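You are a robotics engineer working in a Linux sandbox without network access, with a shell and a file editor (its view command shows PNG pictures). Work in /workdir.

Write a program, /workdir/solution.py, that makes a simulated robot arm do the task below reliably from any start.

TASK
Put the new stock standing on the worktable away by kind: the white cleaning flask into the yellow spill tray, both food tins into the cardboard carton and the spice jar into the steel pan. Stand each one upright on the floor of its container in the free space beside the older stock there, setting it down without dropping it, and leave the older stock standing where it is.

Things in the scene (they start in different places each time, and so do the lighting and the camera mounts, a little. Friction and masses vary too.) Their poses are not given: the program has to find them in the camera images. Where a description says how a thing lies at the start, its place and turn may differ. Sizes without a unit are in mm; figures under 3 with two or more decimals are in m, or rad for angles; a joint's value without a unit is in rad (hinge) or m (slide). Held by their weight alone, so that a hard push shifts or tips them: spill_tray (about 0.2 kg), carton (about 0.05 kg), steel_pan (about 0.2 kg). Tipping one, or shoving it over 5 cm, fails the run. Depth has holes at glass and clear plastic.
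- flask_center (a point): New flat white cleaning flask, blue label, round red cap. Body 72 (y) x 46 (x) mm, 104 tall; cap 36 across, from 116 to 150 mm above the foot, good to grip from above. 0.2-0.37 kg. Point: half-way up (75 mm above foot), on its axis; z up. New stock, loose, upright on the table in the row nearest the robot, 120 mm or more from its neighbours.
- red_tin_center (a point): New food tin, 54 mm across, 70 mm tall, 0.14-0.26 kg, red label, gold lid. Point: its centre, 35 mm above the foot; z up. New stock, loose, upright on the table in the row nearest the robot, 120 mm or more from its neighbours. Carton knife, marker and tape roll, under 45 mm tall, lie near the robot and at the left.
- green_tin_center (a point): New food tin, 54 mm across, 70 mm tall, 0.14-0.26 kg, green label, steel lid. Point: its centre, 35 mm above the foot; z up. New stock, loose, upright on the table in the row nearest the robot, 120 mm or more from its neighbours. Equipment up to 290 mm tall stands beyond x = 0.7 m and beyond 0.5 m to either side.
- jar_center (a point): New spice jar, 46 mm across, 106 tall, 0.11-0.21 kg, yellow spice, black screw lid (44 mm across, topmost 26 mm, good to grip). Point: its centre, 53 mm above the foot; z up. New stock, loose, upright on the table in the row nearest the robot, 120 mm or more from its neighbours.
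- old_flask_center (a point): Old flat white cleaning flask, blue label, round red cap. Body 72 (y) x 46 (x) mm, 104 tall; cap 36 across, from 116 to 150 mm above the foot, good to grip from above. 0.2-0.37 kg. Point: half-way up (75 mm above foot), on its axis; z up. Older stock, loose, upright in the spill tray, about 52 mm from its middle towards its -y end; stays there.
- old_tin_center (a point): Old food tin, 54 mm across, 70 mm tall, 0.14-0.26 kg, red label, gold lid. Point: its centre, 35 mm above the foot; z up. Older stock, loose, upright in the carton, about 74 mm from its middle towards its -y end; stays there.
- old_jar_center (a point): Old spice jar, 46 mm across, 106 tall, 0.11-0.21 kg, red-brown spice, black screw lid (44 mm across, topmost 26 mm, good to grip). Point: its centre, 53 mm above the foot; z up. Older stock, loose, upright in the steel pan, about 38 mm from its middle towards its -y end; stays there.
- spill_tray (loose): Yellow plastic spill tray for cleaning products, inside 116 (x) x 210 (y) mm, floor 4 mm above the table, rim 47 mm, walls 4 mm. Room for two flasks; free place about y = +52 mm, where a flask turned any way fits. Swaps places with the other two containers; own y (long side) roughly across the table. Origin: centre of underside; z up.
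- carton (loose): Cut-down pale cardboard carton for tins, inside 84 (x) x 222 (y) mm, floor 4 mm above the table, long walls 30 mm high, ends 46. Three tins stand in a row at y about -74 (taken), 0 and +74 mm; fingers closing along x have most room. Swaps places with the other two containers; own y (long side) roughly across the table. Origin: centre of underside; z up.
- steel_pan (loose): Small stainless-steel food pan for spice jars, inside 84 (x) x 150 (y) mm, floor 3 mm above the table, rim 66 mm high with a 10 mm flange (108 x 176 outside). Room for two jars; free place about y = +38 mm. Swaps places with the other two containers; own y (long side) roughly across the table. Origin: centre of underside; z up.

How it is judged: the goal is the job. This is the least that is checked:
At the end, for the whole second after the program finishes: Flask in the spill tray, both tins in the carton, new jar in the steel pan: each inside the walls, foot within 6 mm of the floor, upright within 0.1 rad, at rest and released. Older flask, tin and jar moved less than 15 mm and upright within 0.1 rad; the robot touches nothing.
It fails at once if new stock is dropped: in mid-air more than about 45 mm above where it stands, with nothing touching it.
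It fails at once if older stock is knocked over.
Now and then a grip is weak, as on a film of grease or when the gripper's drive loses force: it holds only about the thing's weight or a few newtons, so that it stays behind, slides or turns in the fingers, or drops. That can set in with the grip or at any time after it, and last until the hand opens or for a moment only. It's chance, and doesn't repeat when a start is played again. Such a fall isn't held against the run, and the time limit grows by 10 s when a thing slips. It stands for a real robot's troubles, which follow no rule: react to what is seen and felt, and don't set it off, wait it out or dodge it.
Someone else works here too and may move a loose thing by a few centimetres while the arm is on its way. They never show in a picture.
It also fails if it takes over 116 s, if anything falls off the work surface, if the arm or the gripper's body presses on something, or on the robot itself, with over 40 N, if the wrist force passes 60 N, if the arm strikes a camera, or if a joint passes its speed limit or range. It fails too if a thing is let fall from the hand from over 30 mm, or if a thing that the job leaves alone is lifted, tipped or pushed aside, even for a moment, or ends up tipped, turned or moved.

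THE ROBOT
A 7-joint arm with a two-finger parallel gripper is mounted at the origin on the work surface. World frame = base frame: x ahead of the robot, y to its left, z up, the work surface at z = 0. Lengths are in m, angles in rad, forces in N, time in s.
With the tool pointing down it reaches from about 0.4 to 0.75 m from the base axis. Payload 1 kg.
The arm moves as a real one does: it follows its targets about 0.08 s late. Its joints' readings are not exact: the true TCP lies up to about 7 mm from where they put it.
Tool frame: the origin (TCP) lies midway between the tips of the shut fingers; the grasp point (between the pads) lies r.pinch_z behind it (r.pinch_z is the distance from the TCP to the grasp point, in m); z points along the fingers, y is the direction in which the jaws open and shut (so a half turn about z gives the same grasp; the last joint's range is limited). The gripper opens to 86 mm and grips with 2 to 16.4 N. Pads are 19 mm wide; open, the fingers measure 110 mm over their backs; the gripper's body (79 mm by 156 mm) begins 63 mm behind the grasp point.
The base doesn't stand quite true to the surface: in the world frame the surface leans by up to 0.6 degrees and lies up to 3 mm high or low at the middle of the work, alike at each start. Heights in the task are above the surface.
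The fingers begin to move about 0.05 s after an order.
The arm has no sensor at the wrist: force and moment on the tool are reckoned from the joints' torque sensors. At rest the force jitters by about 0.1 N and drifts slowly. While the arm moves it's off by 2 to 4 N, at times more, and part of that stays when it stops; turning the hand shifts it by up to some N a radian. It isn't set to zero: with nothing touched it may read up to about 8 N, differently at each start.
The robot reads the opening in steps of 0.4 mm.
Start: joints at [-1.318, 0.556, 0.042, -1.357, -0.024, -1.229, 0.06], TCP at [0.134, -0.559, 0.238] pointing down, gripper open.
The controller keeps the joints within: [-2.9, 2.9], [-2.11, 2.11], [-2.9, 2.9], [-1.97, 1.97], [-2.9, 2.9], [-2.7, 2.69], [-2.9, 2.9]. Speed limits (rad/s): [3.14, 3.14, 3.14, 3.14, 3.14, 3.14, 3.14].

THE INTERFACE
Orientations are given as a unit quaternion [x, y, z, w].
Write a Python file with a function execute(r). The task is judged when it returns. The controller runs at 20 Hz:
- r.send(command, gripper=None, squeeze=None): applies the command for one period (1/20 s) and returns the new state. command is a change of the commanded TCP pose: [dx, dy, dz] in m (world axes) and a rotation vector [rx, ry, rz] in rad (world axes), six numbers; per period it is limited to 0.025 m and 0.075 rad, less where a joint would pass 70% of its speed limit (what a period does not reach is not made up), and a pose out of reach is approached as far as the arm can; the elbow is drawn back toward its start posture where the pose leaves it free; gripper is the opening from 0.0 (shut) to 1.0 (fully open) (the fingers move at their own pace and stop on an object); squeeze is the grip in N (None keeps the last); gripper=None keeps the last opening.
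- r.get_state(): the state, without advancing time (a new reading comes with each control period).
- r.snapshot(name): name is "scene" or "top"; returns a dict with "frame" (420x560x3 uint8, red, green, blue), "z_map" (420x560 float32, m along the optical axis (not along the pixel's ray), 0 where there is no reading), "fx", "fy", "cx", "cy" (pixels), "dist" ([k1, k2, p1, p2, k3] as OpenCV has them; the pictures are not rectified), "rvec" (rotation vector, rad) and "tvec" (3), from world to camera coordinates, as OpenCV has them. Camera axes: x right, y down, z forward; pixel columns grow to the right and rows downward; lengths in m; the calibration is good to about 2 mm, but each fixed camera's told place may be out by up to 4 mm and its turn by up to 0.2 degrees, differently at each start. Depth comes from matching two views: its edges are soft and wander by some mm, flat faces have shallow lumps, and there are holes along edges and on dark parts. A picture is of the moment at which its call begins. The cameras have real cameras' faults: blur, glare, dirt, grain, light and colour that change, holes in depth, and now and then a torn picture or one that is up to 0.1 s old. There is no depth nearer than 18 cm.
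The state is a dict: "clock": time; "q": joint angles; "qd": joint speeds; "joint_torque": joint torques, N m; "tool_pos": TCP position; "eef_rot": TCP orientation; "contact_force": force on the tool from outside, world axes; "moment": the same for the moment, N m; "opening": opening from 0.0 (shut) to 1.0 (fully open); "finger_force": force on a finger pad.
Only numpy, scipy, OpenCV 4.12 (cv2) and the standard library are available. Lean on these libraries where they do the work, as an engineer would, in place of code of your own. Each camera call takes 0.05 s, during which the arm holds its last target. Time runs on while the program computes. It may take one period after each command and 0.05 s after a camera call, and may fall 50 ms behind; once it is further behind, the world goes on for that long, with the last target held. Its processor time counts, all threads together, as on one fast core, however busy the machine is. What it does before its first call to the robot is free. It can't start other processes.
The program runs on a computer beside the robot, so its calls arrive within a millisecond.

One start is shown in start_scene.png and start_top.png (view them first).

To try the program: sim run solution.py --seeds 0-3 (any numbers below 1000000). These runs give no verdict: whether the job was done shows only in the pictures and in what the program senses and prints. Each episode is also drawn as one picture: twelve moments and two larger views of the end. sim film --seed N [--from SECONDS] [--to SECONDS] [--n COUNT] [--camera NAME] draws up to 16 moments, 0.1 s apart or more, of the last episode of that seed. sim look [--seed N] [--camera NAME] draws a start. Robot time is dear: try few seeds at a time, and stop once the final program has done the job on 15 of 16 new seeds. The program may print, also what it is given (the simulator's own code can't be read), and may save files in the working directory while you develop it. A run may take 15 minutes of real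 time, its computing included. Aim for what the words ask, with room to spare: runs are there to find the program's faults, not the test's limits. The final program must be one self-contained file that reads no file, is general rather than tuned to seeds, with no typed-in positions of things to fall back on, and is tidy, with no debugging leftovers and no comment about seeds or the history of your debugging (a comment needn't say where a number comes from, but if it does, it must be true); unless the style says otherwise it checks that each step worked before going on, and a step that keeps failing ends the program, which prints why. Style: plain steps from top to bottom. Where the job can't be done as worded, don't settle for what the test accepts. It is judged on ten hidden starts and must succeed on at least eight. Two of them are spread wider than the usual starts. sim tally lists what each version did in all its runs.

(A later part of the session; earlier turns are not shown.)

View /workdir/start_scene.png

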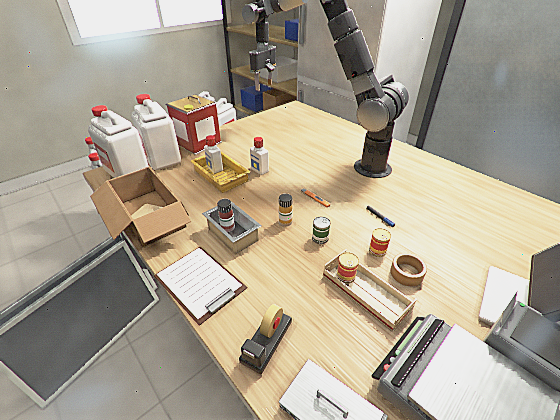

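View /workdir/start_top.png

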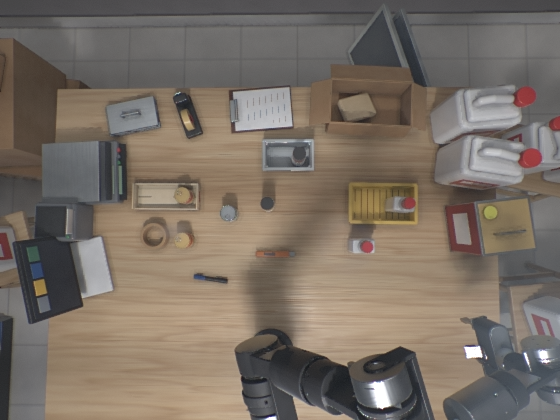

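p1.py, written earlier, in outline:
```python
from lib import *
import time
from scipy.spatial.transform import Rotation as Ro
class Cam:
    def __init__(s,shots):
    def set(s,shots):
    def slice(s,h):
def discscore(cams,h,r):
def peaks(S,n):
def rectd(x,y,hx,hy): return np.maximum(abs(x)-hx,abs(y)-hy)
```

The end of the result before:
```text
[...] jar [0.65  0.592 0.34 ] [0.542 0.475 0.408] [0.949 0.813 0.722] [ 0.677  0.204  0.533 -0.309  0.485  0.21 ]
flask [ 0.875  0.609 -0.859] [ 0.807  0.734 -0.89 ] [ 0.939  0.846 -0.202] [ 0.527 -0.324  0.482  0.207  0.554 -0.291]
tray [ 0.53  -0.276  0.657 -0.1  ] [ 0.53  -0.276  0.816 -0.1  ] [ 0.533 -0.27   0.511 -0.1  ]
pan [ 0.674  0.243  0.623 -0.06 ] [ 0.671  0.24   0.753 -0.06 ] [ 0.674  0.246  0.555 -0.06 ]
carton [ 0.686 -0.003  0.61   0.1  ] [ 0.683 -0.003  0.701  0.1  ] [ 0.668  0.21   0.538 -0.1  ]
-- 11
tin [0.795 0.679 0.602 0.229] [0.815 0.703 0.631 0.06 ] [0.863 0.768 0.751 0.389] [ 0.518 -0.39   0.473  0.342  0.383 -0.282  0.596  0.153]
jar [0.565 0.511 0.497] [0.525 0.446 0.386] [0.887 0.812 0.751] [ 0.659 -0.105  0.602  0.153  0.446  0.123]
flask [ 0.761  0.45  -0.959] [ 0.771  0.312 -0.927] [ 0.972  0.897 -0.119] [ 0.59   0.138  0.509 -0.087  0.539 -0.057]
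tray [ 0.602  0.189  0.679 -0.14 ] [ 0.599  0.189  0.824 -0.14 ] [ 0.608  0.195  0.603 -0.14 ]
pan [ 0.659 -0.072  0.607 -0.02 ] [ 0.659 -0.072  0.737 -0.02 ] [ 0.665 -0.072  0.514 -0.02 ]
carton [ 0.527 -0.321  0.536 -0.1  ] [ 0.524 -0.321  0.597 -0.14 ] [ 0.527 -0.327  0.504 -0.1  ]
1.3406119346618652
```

```bash
cd /workdir; cat > v.py <<'E'
from p1 import *
acc={}
for k in range(12):
    d=load(k); cams=[Cam(d[n][:3]) for n in ('top','scene')]
    for ci,c in enumerate(cams):
      P=c.P.reshape(-1,3);P=P[np.isfinite(P[:,0])]
      for n,a in (('tray',(.045,.063,.110,.004,.045,.06)),('pan',(.064,.048,.082,.005,.064,.08)),('carton',(.022,.0435,.1125,.003,.02,.04))):
        x,y,_,yaw=rimscore(cams[:1],*a); T=(P-[x,y,0])@Ro.from_euler('z',yaw).as_matrix()
        acc.setdefault((n,'x',ci),[]).append(T[(abs(T[:,0])<.09)&(T[:,1]>0)&(T[:,1]<.06)][:,[0,2]])
        acc.setdefault((n,'y',ci),[]).append(T[(abs(T[:,0])<.025)&(abs(T[:,1])<.14)][:,[1,2]])
      fl=peaks(discscore(cams[:1],.151,.018),2); f=fl[fl[:,0].argmin()]
      T=P-[f[0],f[1],0]; P0=cams[0].P.reshape(-1,3)-[f[0],f[1],0]; Q=P0[(np.hypot(P0[:,0],P0[:,1])<.05)&(P0[:,2]>.09)&(P0[:,2]<.115)]
      v=np.linalg.eigh(Q[:,:2].T@Q[:,:2])[1]; T=np.c_[T[:,:2]@v,T[:,2]]
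      acc.setdefault(('flask','x',ci),[]).append(T[(abs(T[:,0])<.07)&(abs(T[:,1])<.012)][:,[0,2]])
      acc.setdefault(('flask','y',ci),[]).append(T[(abs(T[:,1])<.07)&(abs(T[:,0])<.012)][:,[1,2]])
      for n,h,r,m,ax in (('tin',.071,.027,3,'x'),('jar',.107,.022,3,'y')):
        pk=peaks(discscore(cams[:1],h,r),m); pk=[p for p in pk if np.hypot(*(fl[:,:2]-p[:2]).T).min()>.05]; f=min(pk,key=lambda p:p[0])
        u=(c.o-f)[:2];u/=np.linalg.norm(u); T=P-[f[0],f[1],0]; T=np.c_[T[:,:2]@u,T[:,:2]@[-u[1],u[0]],T[:,2]]
        acc.setdefault(('cyl',ax,ci),[]).append(T[(abs(T[:,0])<.07)&(abs(T[:,1])<.01)][:,[0,2]])
rows=[]
for n in ('tray','pan','carton','flask','cyl'):
    row=[]
    for ax in 'xy':
        H=500 if n in('flask',) else 360 if n=='cyl' else 240
        im=np.zeros((H,900,3),np.uint8)
        for g in range(-150,151,10): im[:,min(450+3*g,899)]=40 if g%50 else 90
        for g in range(0,H-20,30): im[H-20-g]=40
        for ci,c in enumerate(((0,0,255),(0,255,0))):
            T=np.vstack(acc[n,ax,ci])*3000; im[np.clip(H-20-T[:,1],0,H-1).astype(int),np.clip(T[:,0]+450,0,899).astype(int),2-ci]=255
        row.append(im)
    rows.append(np.hstack(row))
cv2.imwrite('pics/shapes.png',np.vstack(rows))
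E
python3 v.py
```

View /workdir/pics/shapes.png

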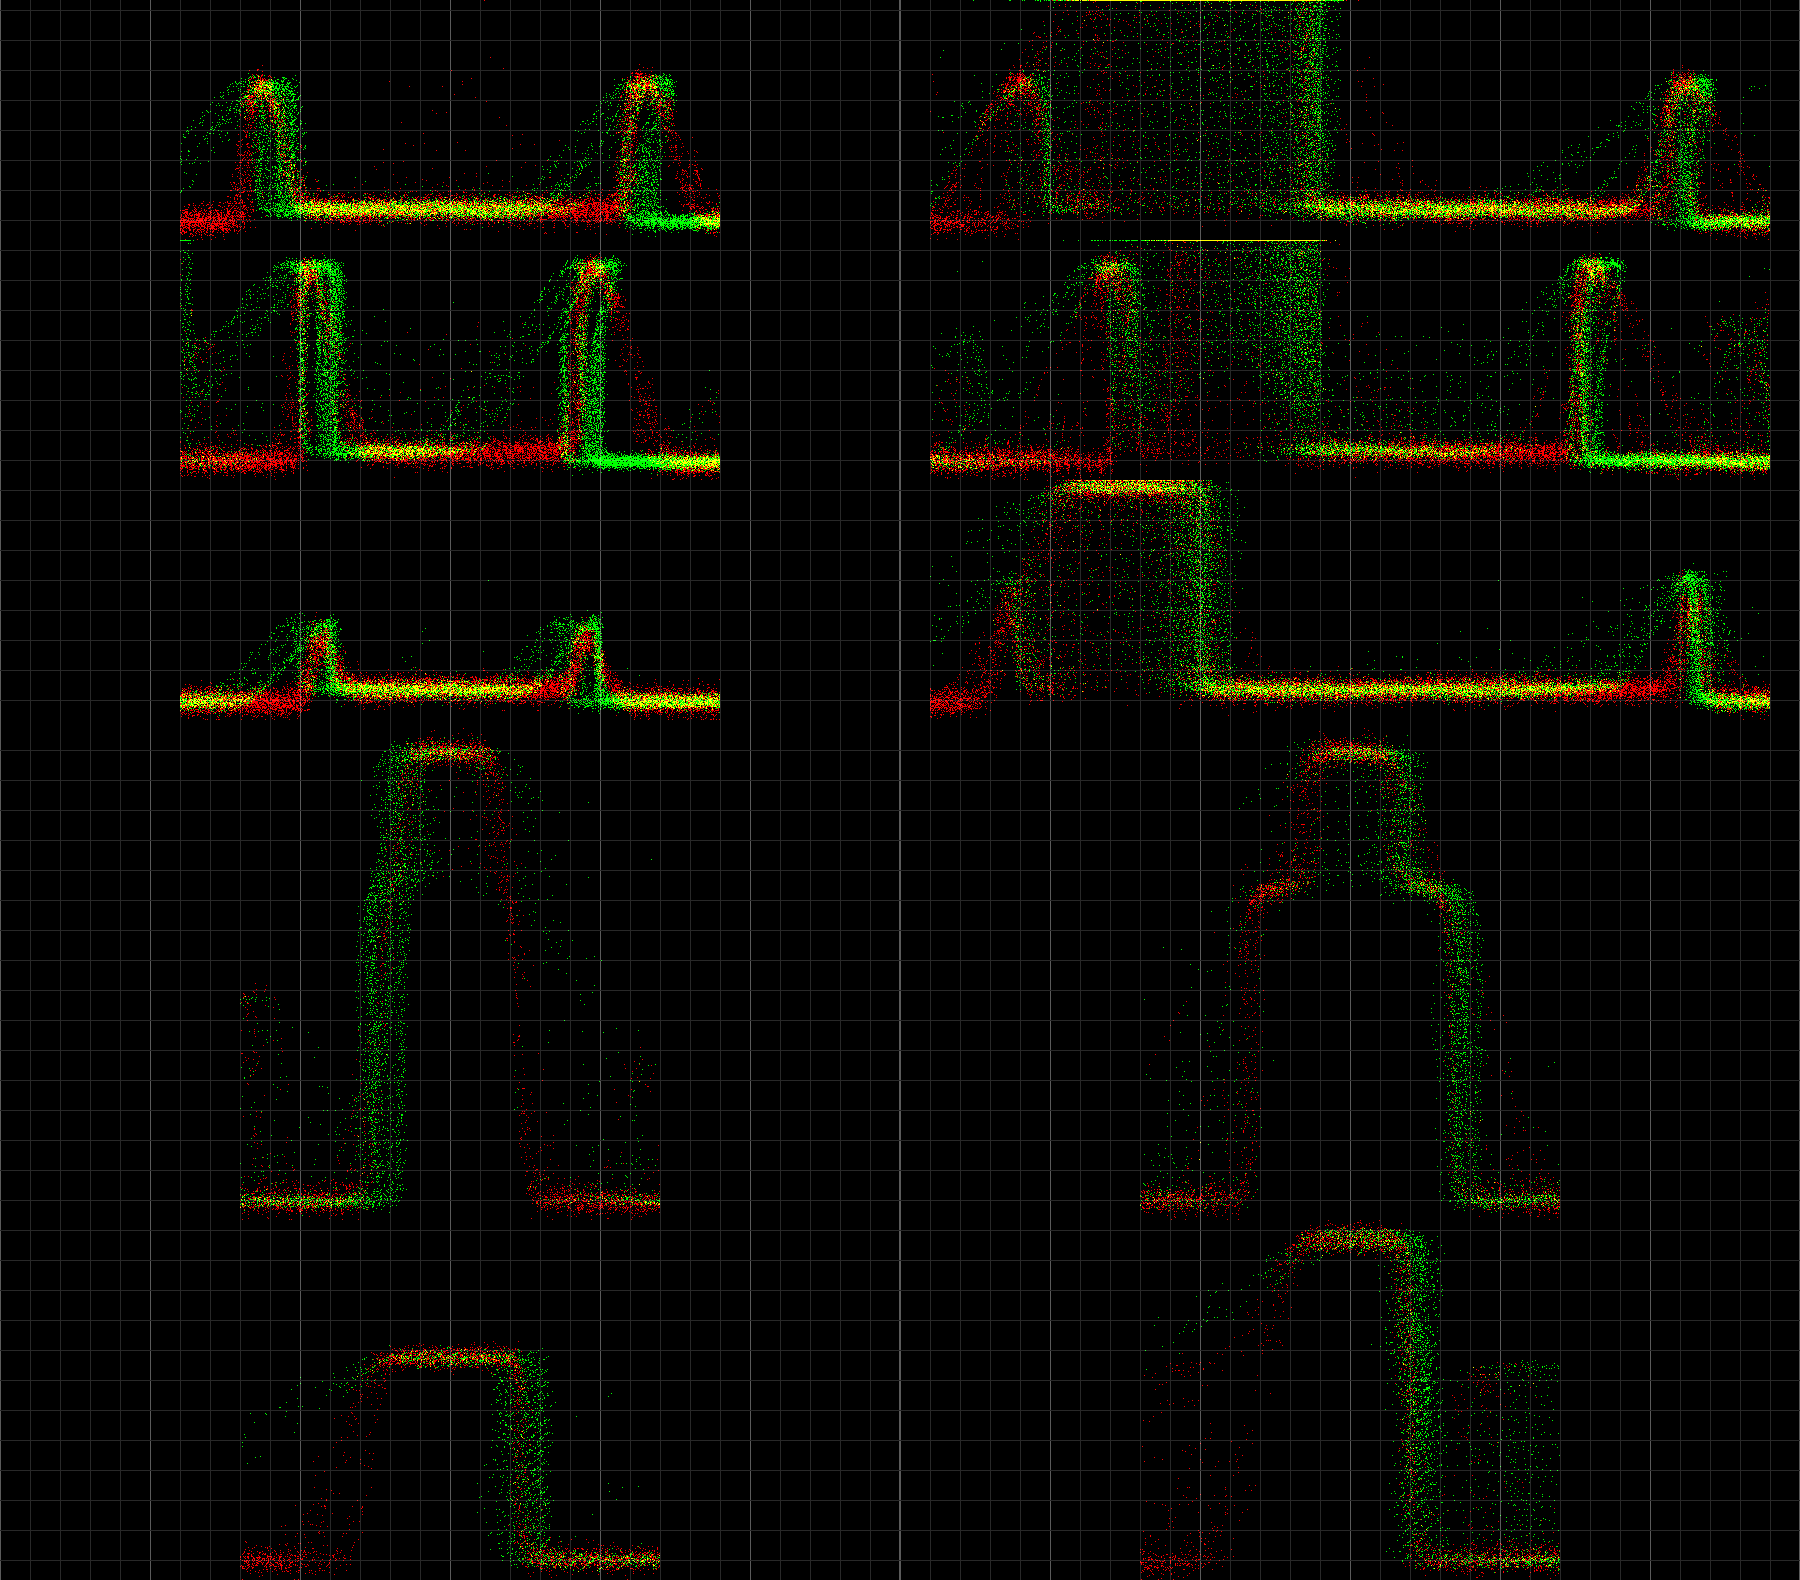

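```bash
cd /workdir; cat > p2.py <<'E'
from p1 import *
from scipy.optimize import least_squares
def both(a,b): return np.hypot(np.maximum(a,0),np.maximum(b,0))+np.minimum(np.maximum(a,b),0)
def slab(d,z,lo,hi): return both(d,abs(z-(lo+hi)/2)-(hi-lo)/2)
def rect(p,hx,hy,r=0): return both(abs(p[:,0])-hx+r,abs(p[:,1])-hy+r)-r
def disc(p,r): return np.hypot(p[:,0],p[:,1])-r
def wall(p,hx,hy,t,lo,hi): return slab(abs(rect(p,hx,hy)-t/2)-t/2,p[:,2],lo,hi)
SH={'tin':lambda p:slab(disc(p,.027),p[:,2],0,.070),
'jar':lambda p:slab(disc(p,.0225),p[:,2],0,.106),
'flask':lambda p:np.minimum(slab(rect(p,.023,.036,.008),p[:,2],0,.104),slab(disc(p,.018),p[:,2],.05,.150)),
'tray':lambda p:np.minimum(wall(p,.058,.105,.004,0,.047),wall(p,.058,.105,.011,.043,.047)),
'pan':lambda p:np.minimum(wall(p,.042,.075,.002,0,.066),wall(p,.042,.075,.012,.064,.066)),
'carton':lambda p:np.minimum(wall(p,.042,.111,.003,0,.030),slab(both(abs(p[:,0])-.045,abs(abs(p[:,1])-.1125)-.0015),p[:,2],0,.046)),
'hand':lambda p:np.minimum(slab(rect(p,.022,.078,.014),p[:,2],.09,.167),slab(disc(p,.027),p[:,2],.12,.20))}
def pts(c,thr):
    z=np.nan_to_num(c.z,nan=0).astype(np.float32)
    far=cv2.dilate(z,np.ones((3,3))); zn=np.where(z>0,z,9).astype(np.float32); near=cv2.erode(zn,np.ones((3,3)))
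    P=c.P[(z>0)&(z-near<thr)]; return P[(P[:,2]>.012)&(P[:,0]>.2)&(P[:,0]<.8)&(abs(P[:,1])<.6)]
def loc(P,v): 
    c,s=np.cos(v[3]),np.sin(v[3]); return (P-v[:3])@np.array([[c,-s,0],[s,c,0],[0,0,1]])
def fit(n,P,v,free):
    v=np.array(v,float); P=P[np.hypot(*(P[:,:2]-v[:2]).T)<.15]
    for g in (.012,.006):
        Q=P[abs(SH[n](loc(P,v)))<g]
        if len(Q)<10: return v*np.nan
        def f(u): w=v.copy(); w[free]=u; return SH[n](loc(Q,w))
        v[free]=least_squares(f,v[free],loss='cauchy',f_scale=.002,ftol=1e-4,x_scale=np.array([.01,.01,.01,.1])[free]).x
    return v
if __name__=='__main__':
  np.set_printoptions(precision=1,suppress=True,linewidth=200)
  data=[]
  for k in range(12):
    d=load(k); cams=[Cam(d[n][:3]) for n in ('top','scene')]; ob=[]
    fl=peaks(discscore(cams[:1],.151,.018),2)
    for f in fl:
        P=pts(cams[0],1); P=P[np.hypot(*(P[:,:2]-f[:2]).T)<.05]; y=min(np.arange(-1.5,1.6,.15),key=lambda y:np.minimum(abs(SH['flask'](loc(P,np.array([f[0],f[1],0,y])))),.006).sum())
        ob.append(('flask',[f[0],f[1],0,y],[0,1,2,3]))
    for n,h,r,m in (('tin',.071,.027,3),('jar',.107,.022,2)):
        pk=[p for p in peaks(discscore(cams[:1],h,r),m+2) if np.hypot(*(fl[:,:2]-p[:2]).T).min()>.05][:m]
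        ob+=[(n,[p[0],p[1],0,0],[0,1,2]) for p in pk]
    for n,a in (('tray',(.045,.063,.110,.004,.045,.06)),('pan',(.064,.048,.082,.005,.064,.08)),('carton',(.022,.0435,.1125,.003,.02,.04))):
        x,y,_,yaw=rimscore(cams[:1],*a); ob.append((n,[x,y,0,yaw],[0,1,3]))
    data.append((cams,ob))
  for thr in ((1,1),(.03,.03),(.015,.015),(.01,.01),(.03,.012)):
    res={};t=time.time()
    for cams,ob in data:
        E=[]
        for c,th in zip(cams,thr):
            P=pts(c,th); E.append(np.array([fit(n,P,v,fr) for n,v,fr in ob]))
        D=E[1]-E[0]; X=E[0][:,:2]-[.5,0]
        A=np.zeros((len(X),2,3));A[:,0,0]=A[:,1,1]=1;A[:,0,2]=-X[:,1];A[:,1,2]=X[:,0]
        c=np.linalg.lstsq(A.reshape(-1,3),np.nan_to_num(D[:,:2]).ravel(),rcond=None)[0]; D[:,:2]-=A@c
        res.setdefault('reg',[]).append(np.r_[c,0])
        for (n,_,_),e in zip(ob,D): res.setdefault(n,[]).append(e)
    print(thr,(time.time()-t)/240)
    for n,e in res.items(): e=np.array(e)*1000; print('  ',n,e.mean(0),e.std(0),abs(e).max(0))
E
python3 p2.py
```

```text
(1, 1) 0.011451149980227152
   reg [-0.2  0.9  1.6  0. ] [4.3 2.8 3.8 0. ] [7.9 6.6 9.6 0. ]
   flask [-0.3 -0.9 -0.  -5.9] [ 0.8  1.1  1.  39.2] [ 2.   3.2  2.3 79. ]
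   tin [-1.8 -0.6  0.1  0. ] [1.4 1.8 1.  0. ] [4.5 5.  2.8 0. ]
   jar [-0.6 -0.4 -0.2  0. ] [1.3 1.5 1.3 0. ] [2.9 4.  3.  0. ]
   tray [ 3.   2.   0.  -1.1] [ 1.3  1.5  0.  15.2] [ 5.3  4.1  0.  32.5]
   pan [3.6 1.7 0.  6.1] [ 1.1  1.9  0.  13.4] [ 5.6  4.2  0.  32. ]
   carton [0.4 0.7 0.  2.6] [0.6 1.4 0.  9.4] [ 1.4  3.7  0.  17.9]
(0.03, 0.03) 0.009462666511535645
   reg [-0.3  0.9  1.4  0. ] [4.3 2.8 3.8 0. ] [7.9 6.8 9.7 0. ]
   flask [ -0.2  -0.8  -0.  -16.2] [ 0.9  1.1  1.  56.2] [  2.    3.    2.4 135.6]
   tin [-1.7 -0.6  0.1  0. ] [1.5 1.8 1.  0. ] [4.4 4.9 2.8 0. ]
   jar [-0.6 -0.4 -0.2  0. ] [1.3 1.8 1.3 0. ] [3.7 4.3 2.9 0. ]
   tray [ 2.8  2.1  0.  -1. ] [ 1.6  1.7  0.  15.4] [ 5.7  4.4  0.  35. ]
   pan [3.4 1.4 0.  4.1] [ 1.1  1.7  0.  12.2] [ 5.5  3.3  0.  27.1]
   carton [0.4 0.7 0.  0.7] [0.7 1.3 0.  8.5] [ 1.8  3.7  0.  17.4]
(0.015, 0.015) 0.010503465930620829
   reg [-0.5  0.9  2.   0. ] [4.3 2.7 3.9 0. ] [ 8.3  5.9 10.4  0. ]
   flask [ -0.7  -0.8  -0.  -34.7] [  1.3   1.6   1.  117.7] [  3.2   4.6   2.2 300.4]
   tin [-1.7 -0.2  0.   0. ] [2.5 2.3 1.  0. ] [7.2 5.3 2.8 0. ]
   jar [-0.7 -0.5 -0.2  0. ] [3.3 2.3 1.2 0. ] [7.5 6.1 3.  0. ]
   tray [ 3.7  1.8  0.  -7.4] [ 1.6  1.5  0.  11.7] [ 6.4  4.4  0.  25.4]
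   pan [3.5 1.1 0.  2.9] [ 1.5  1.6  0.  17.6] [ 5.4  3.8  0.  33.9]
   carton [ 0.7  0.5  0.  -0.4] [1.  1.6 0.  8.9] [ 2.3  4.4  0.  15.1]
(0.01, 0.01) 0.009794194499651592
   reg [-0.3  1.   3.3  0. ] [4.  2.8 4.7 0. ] [ 7.4  6.2 10.9  0. ]
   flask [  -0.7   -1.7    0.  -147.7] [   2.5    2.7    1.1 1357. ] [   4.7    6.3    2.7 5994.9]
   tin [-1.5 -0.1  0.1  0. ] [3.5 2.7 1.  0. ] [7.4 6.3 2.8 0. ]
   jar [-0.5  0.1 -0.2  0. ] [4.3 3.8 1.3 0. ] [9.3 7.  3.1 0. ]
   tray [  3.    2.4   0.  -14.3] [ 1.9  1.4  0.  14.6] [ 6.7  5.4  0.  35.7]
   pan [3.2 0.6 0.  6.8] [ 1.6  1.6  0.  19.9] [ 6.4  2.9  0.  37.6]
   carton [ 0.7  0.5  0.  -2.4] [ 1.3  1.6  0.  10.2] [ 2.6  3.8  0.  22.3]
(0.03, 0.012) 0.008727447191874186
   reg [-0.3  0.9  1.5  0. ] [4.3 2.9 3.8 0. ] [ 7.9  7.  10.4  0. ]
   flask [ -0.3  -0.8   0.  -15.7] [ 0.9  1.1  1.  55.4] [  2.7   3.    2.3 135.6]
   tin [-1.7 -0.5  0.1  0. ] [1.6 1.9 1.  0. ] [4.3 4.8 2.8 0. ]
   jar [-0.6 -0.4 -0.1  0. ] [1.4 1.8 1.3 0. ] [3.8 4.3 2.9 0. ]
   tray [  3.1   2.4   0.  -10.5] [ 1.5  1.4  0.  15.1] [ 5.8  4.3  0.  33.3]
   pan [3.1 0.9 0.  4.3] [ 1.1  1.5  0.  14.7] [ 5.4  3.4  0.  27.8]
   carton [ 0.6  0.7  0.  -1.3] [0.7 1.5 0.  9.3] [ 1.9  3.7  0.  17. ]
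```

```bash
cd /workdir; cat > v.py <<'E'
from p2 import *
np.set_printoptions(precision=1,suppress=True,linewidth=200)
# hand dims: joint fit over poses, per-run+camera translation
for k,seed in ((0,0),(1,3)):
    d0=load(seed); cams=[Cam(d0[n][:3]) for n in ('top','scene')]
    sets=[]
    for i in range(1,8):
        d=pickle.load(open(f'd2/m{k}_{i}.pkl','rb')); st=d['state']; R=Ro.from_quat(st['eef_rot']).as_matrix(); yaw=np.arctan2(R[1,0],R[0,0])
        row=[]
        for ci,(c,n) in enumerate(zip(cams,('top','scene'))):
            c.set(d[n]); P=pts(c,1); v=np.r_[st['tool_pos'],yaw]
            P=P[(P[:,2]>v[2]+.105)&(P[:,2]<v[2]+.19)]
            w=fit('hand',P,v,[0,1,2]); Q=P[abs(SH['hand'](loc(P,w)))<.005]; row+=[(w-v)[:3]*1000,len(Q)]
            sets.append((ci,Q,v))
        print(st['tool_pos']*100,round(yaw,1),*row)
    def f(u):
        out=[]
        for ci,Q,v in sets:
            p=loc(Q,v+np.r_[u[4+3*ci:7+3*ci],0]); out.append(np.minimum(slab(rect(p,u[0],u[1],u[2]),p[:,2],.09,.167),slab(disc(p,u[3]),p[:,2],.12,.2)))
        return np.concatenate(out)
    print(least_squares(f,[.022,.078,.014,.027]+[0]*6,loss='cauchy',f_scale=.002).x*1000)
ims=[]
for k in (1,7,9,10):
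    c=Cam(load(k)['top'][:3]); P=c.P.reshape(-1,3);P=P[np.isfinite(P[:,0])]
    H=np.zeros((200,330)); i=((.95-P[:,0])/.004).astype(int); j=((.66-P[:,1])/.004).astype(int); m=(i>=0)&(i<200)&(j>=0)&(j<330); np.maximum.at(H,(i[m],j[m]),P[m,2])
    im=cv2.resize(col(H,0,.25),None,fx=2.7,fy=2.7,interpolation=0)
    for x in (.3,.5,.7): im[int((.95-x)/.004*2.7)]=255
    for y in (-.5,0,.5): im[:,int((.66-y)/.004*2.7)]=255
    ims.append(im)
cv2.imwrite('pics/h.png',np.vstack([np.hstack(ims[:2]),np.hstack(ims[2:])]))
E
python3 v.py
```

View /workdir/pics/h.png

```text
[ 44.9 -24.9  19.9] -1.6 [ 6.6 -5.5  1.9] 82 [-5.6  7.6 -2.5] 930
[44.9 -0.  20.1] -1.6 [  4.8  -2.6 -14.1] 115 [-7.7  9.8 -1.4] 1183
[45.  -0.  20.2] 0.0 [ 5.1 -3.2  1.6] 86 [-7.3  8.  -2.2] 1204
[45.   0.  20.2] 1.6 [ 4.9 -2.4  0.4] 107 [-8.8  9.4 -2.7] 1171
[55. 28. 20.] 1.6 [ 3.8 -4.8 14.6] 155 [-12.1  11.4   0.8] 1827
[65.  -0.  19.9] 0.5 [ 6.1 -5.3 10.4] 267 [-6.8  8.5 -1.5] 1713
[40.  10.  20.1] -0.5 [ 4.7 -2.8 14.8] 106 [-10.1   8.   -0.6] 1038
[22.5 77.3 18.7 24.   6.1 -4.6  6.3 -7.7 10.2 -1.1]
[ 44.9 -24.9  19.9] -1.6 [-3.1 -8.9 -2.7] 15 [13.1 -3.9 15.8] 972
[44.9 -0.  20.1] -1.6 [-5.1 10.  18.7] 457 [18.2 -2.2  7.2] 1209
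[45.  -0.  20.2] 0.0 [ 8.7 -3.4  3.9] 117 [19.5 -3.1  4.6] 1203
[45.1  0.  20.2] 1.6 [-7.2 -1.7  8.6] 91 [18.  -2.7  5.5] 1230
[55. 28. 20.] 1.6 [ 5.4 11.2 10.8] 1130 [22.4 -3.3 -2.9] 1797
[65.  -0.  19.9] 0.5 [ 9.7  9.6 18.8] 695 [19.7 -7.1  8.8] 1720
[40.1 10.  20.1] -0.5 [ 6.4  9.  16.6] 543 [20.7 -1.9  1.6] 960
[21.8 79.2 16.7 24.6  8.2 10.5 17.7 19.4 -2.7  5.8]
```

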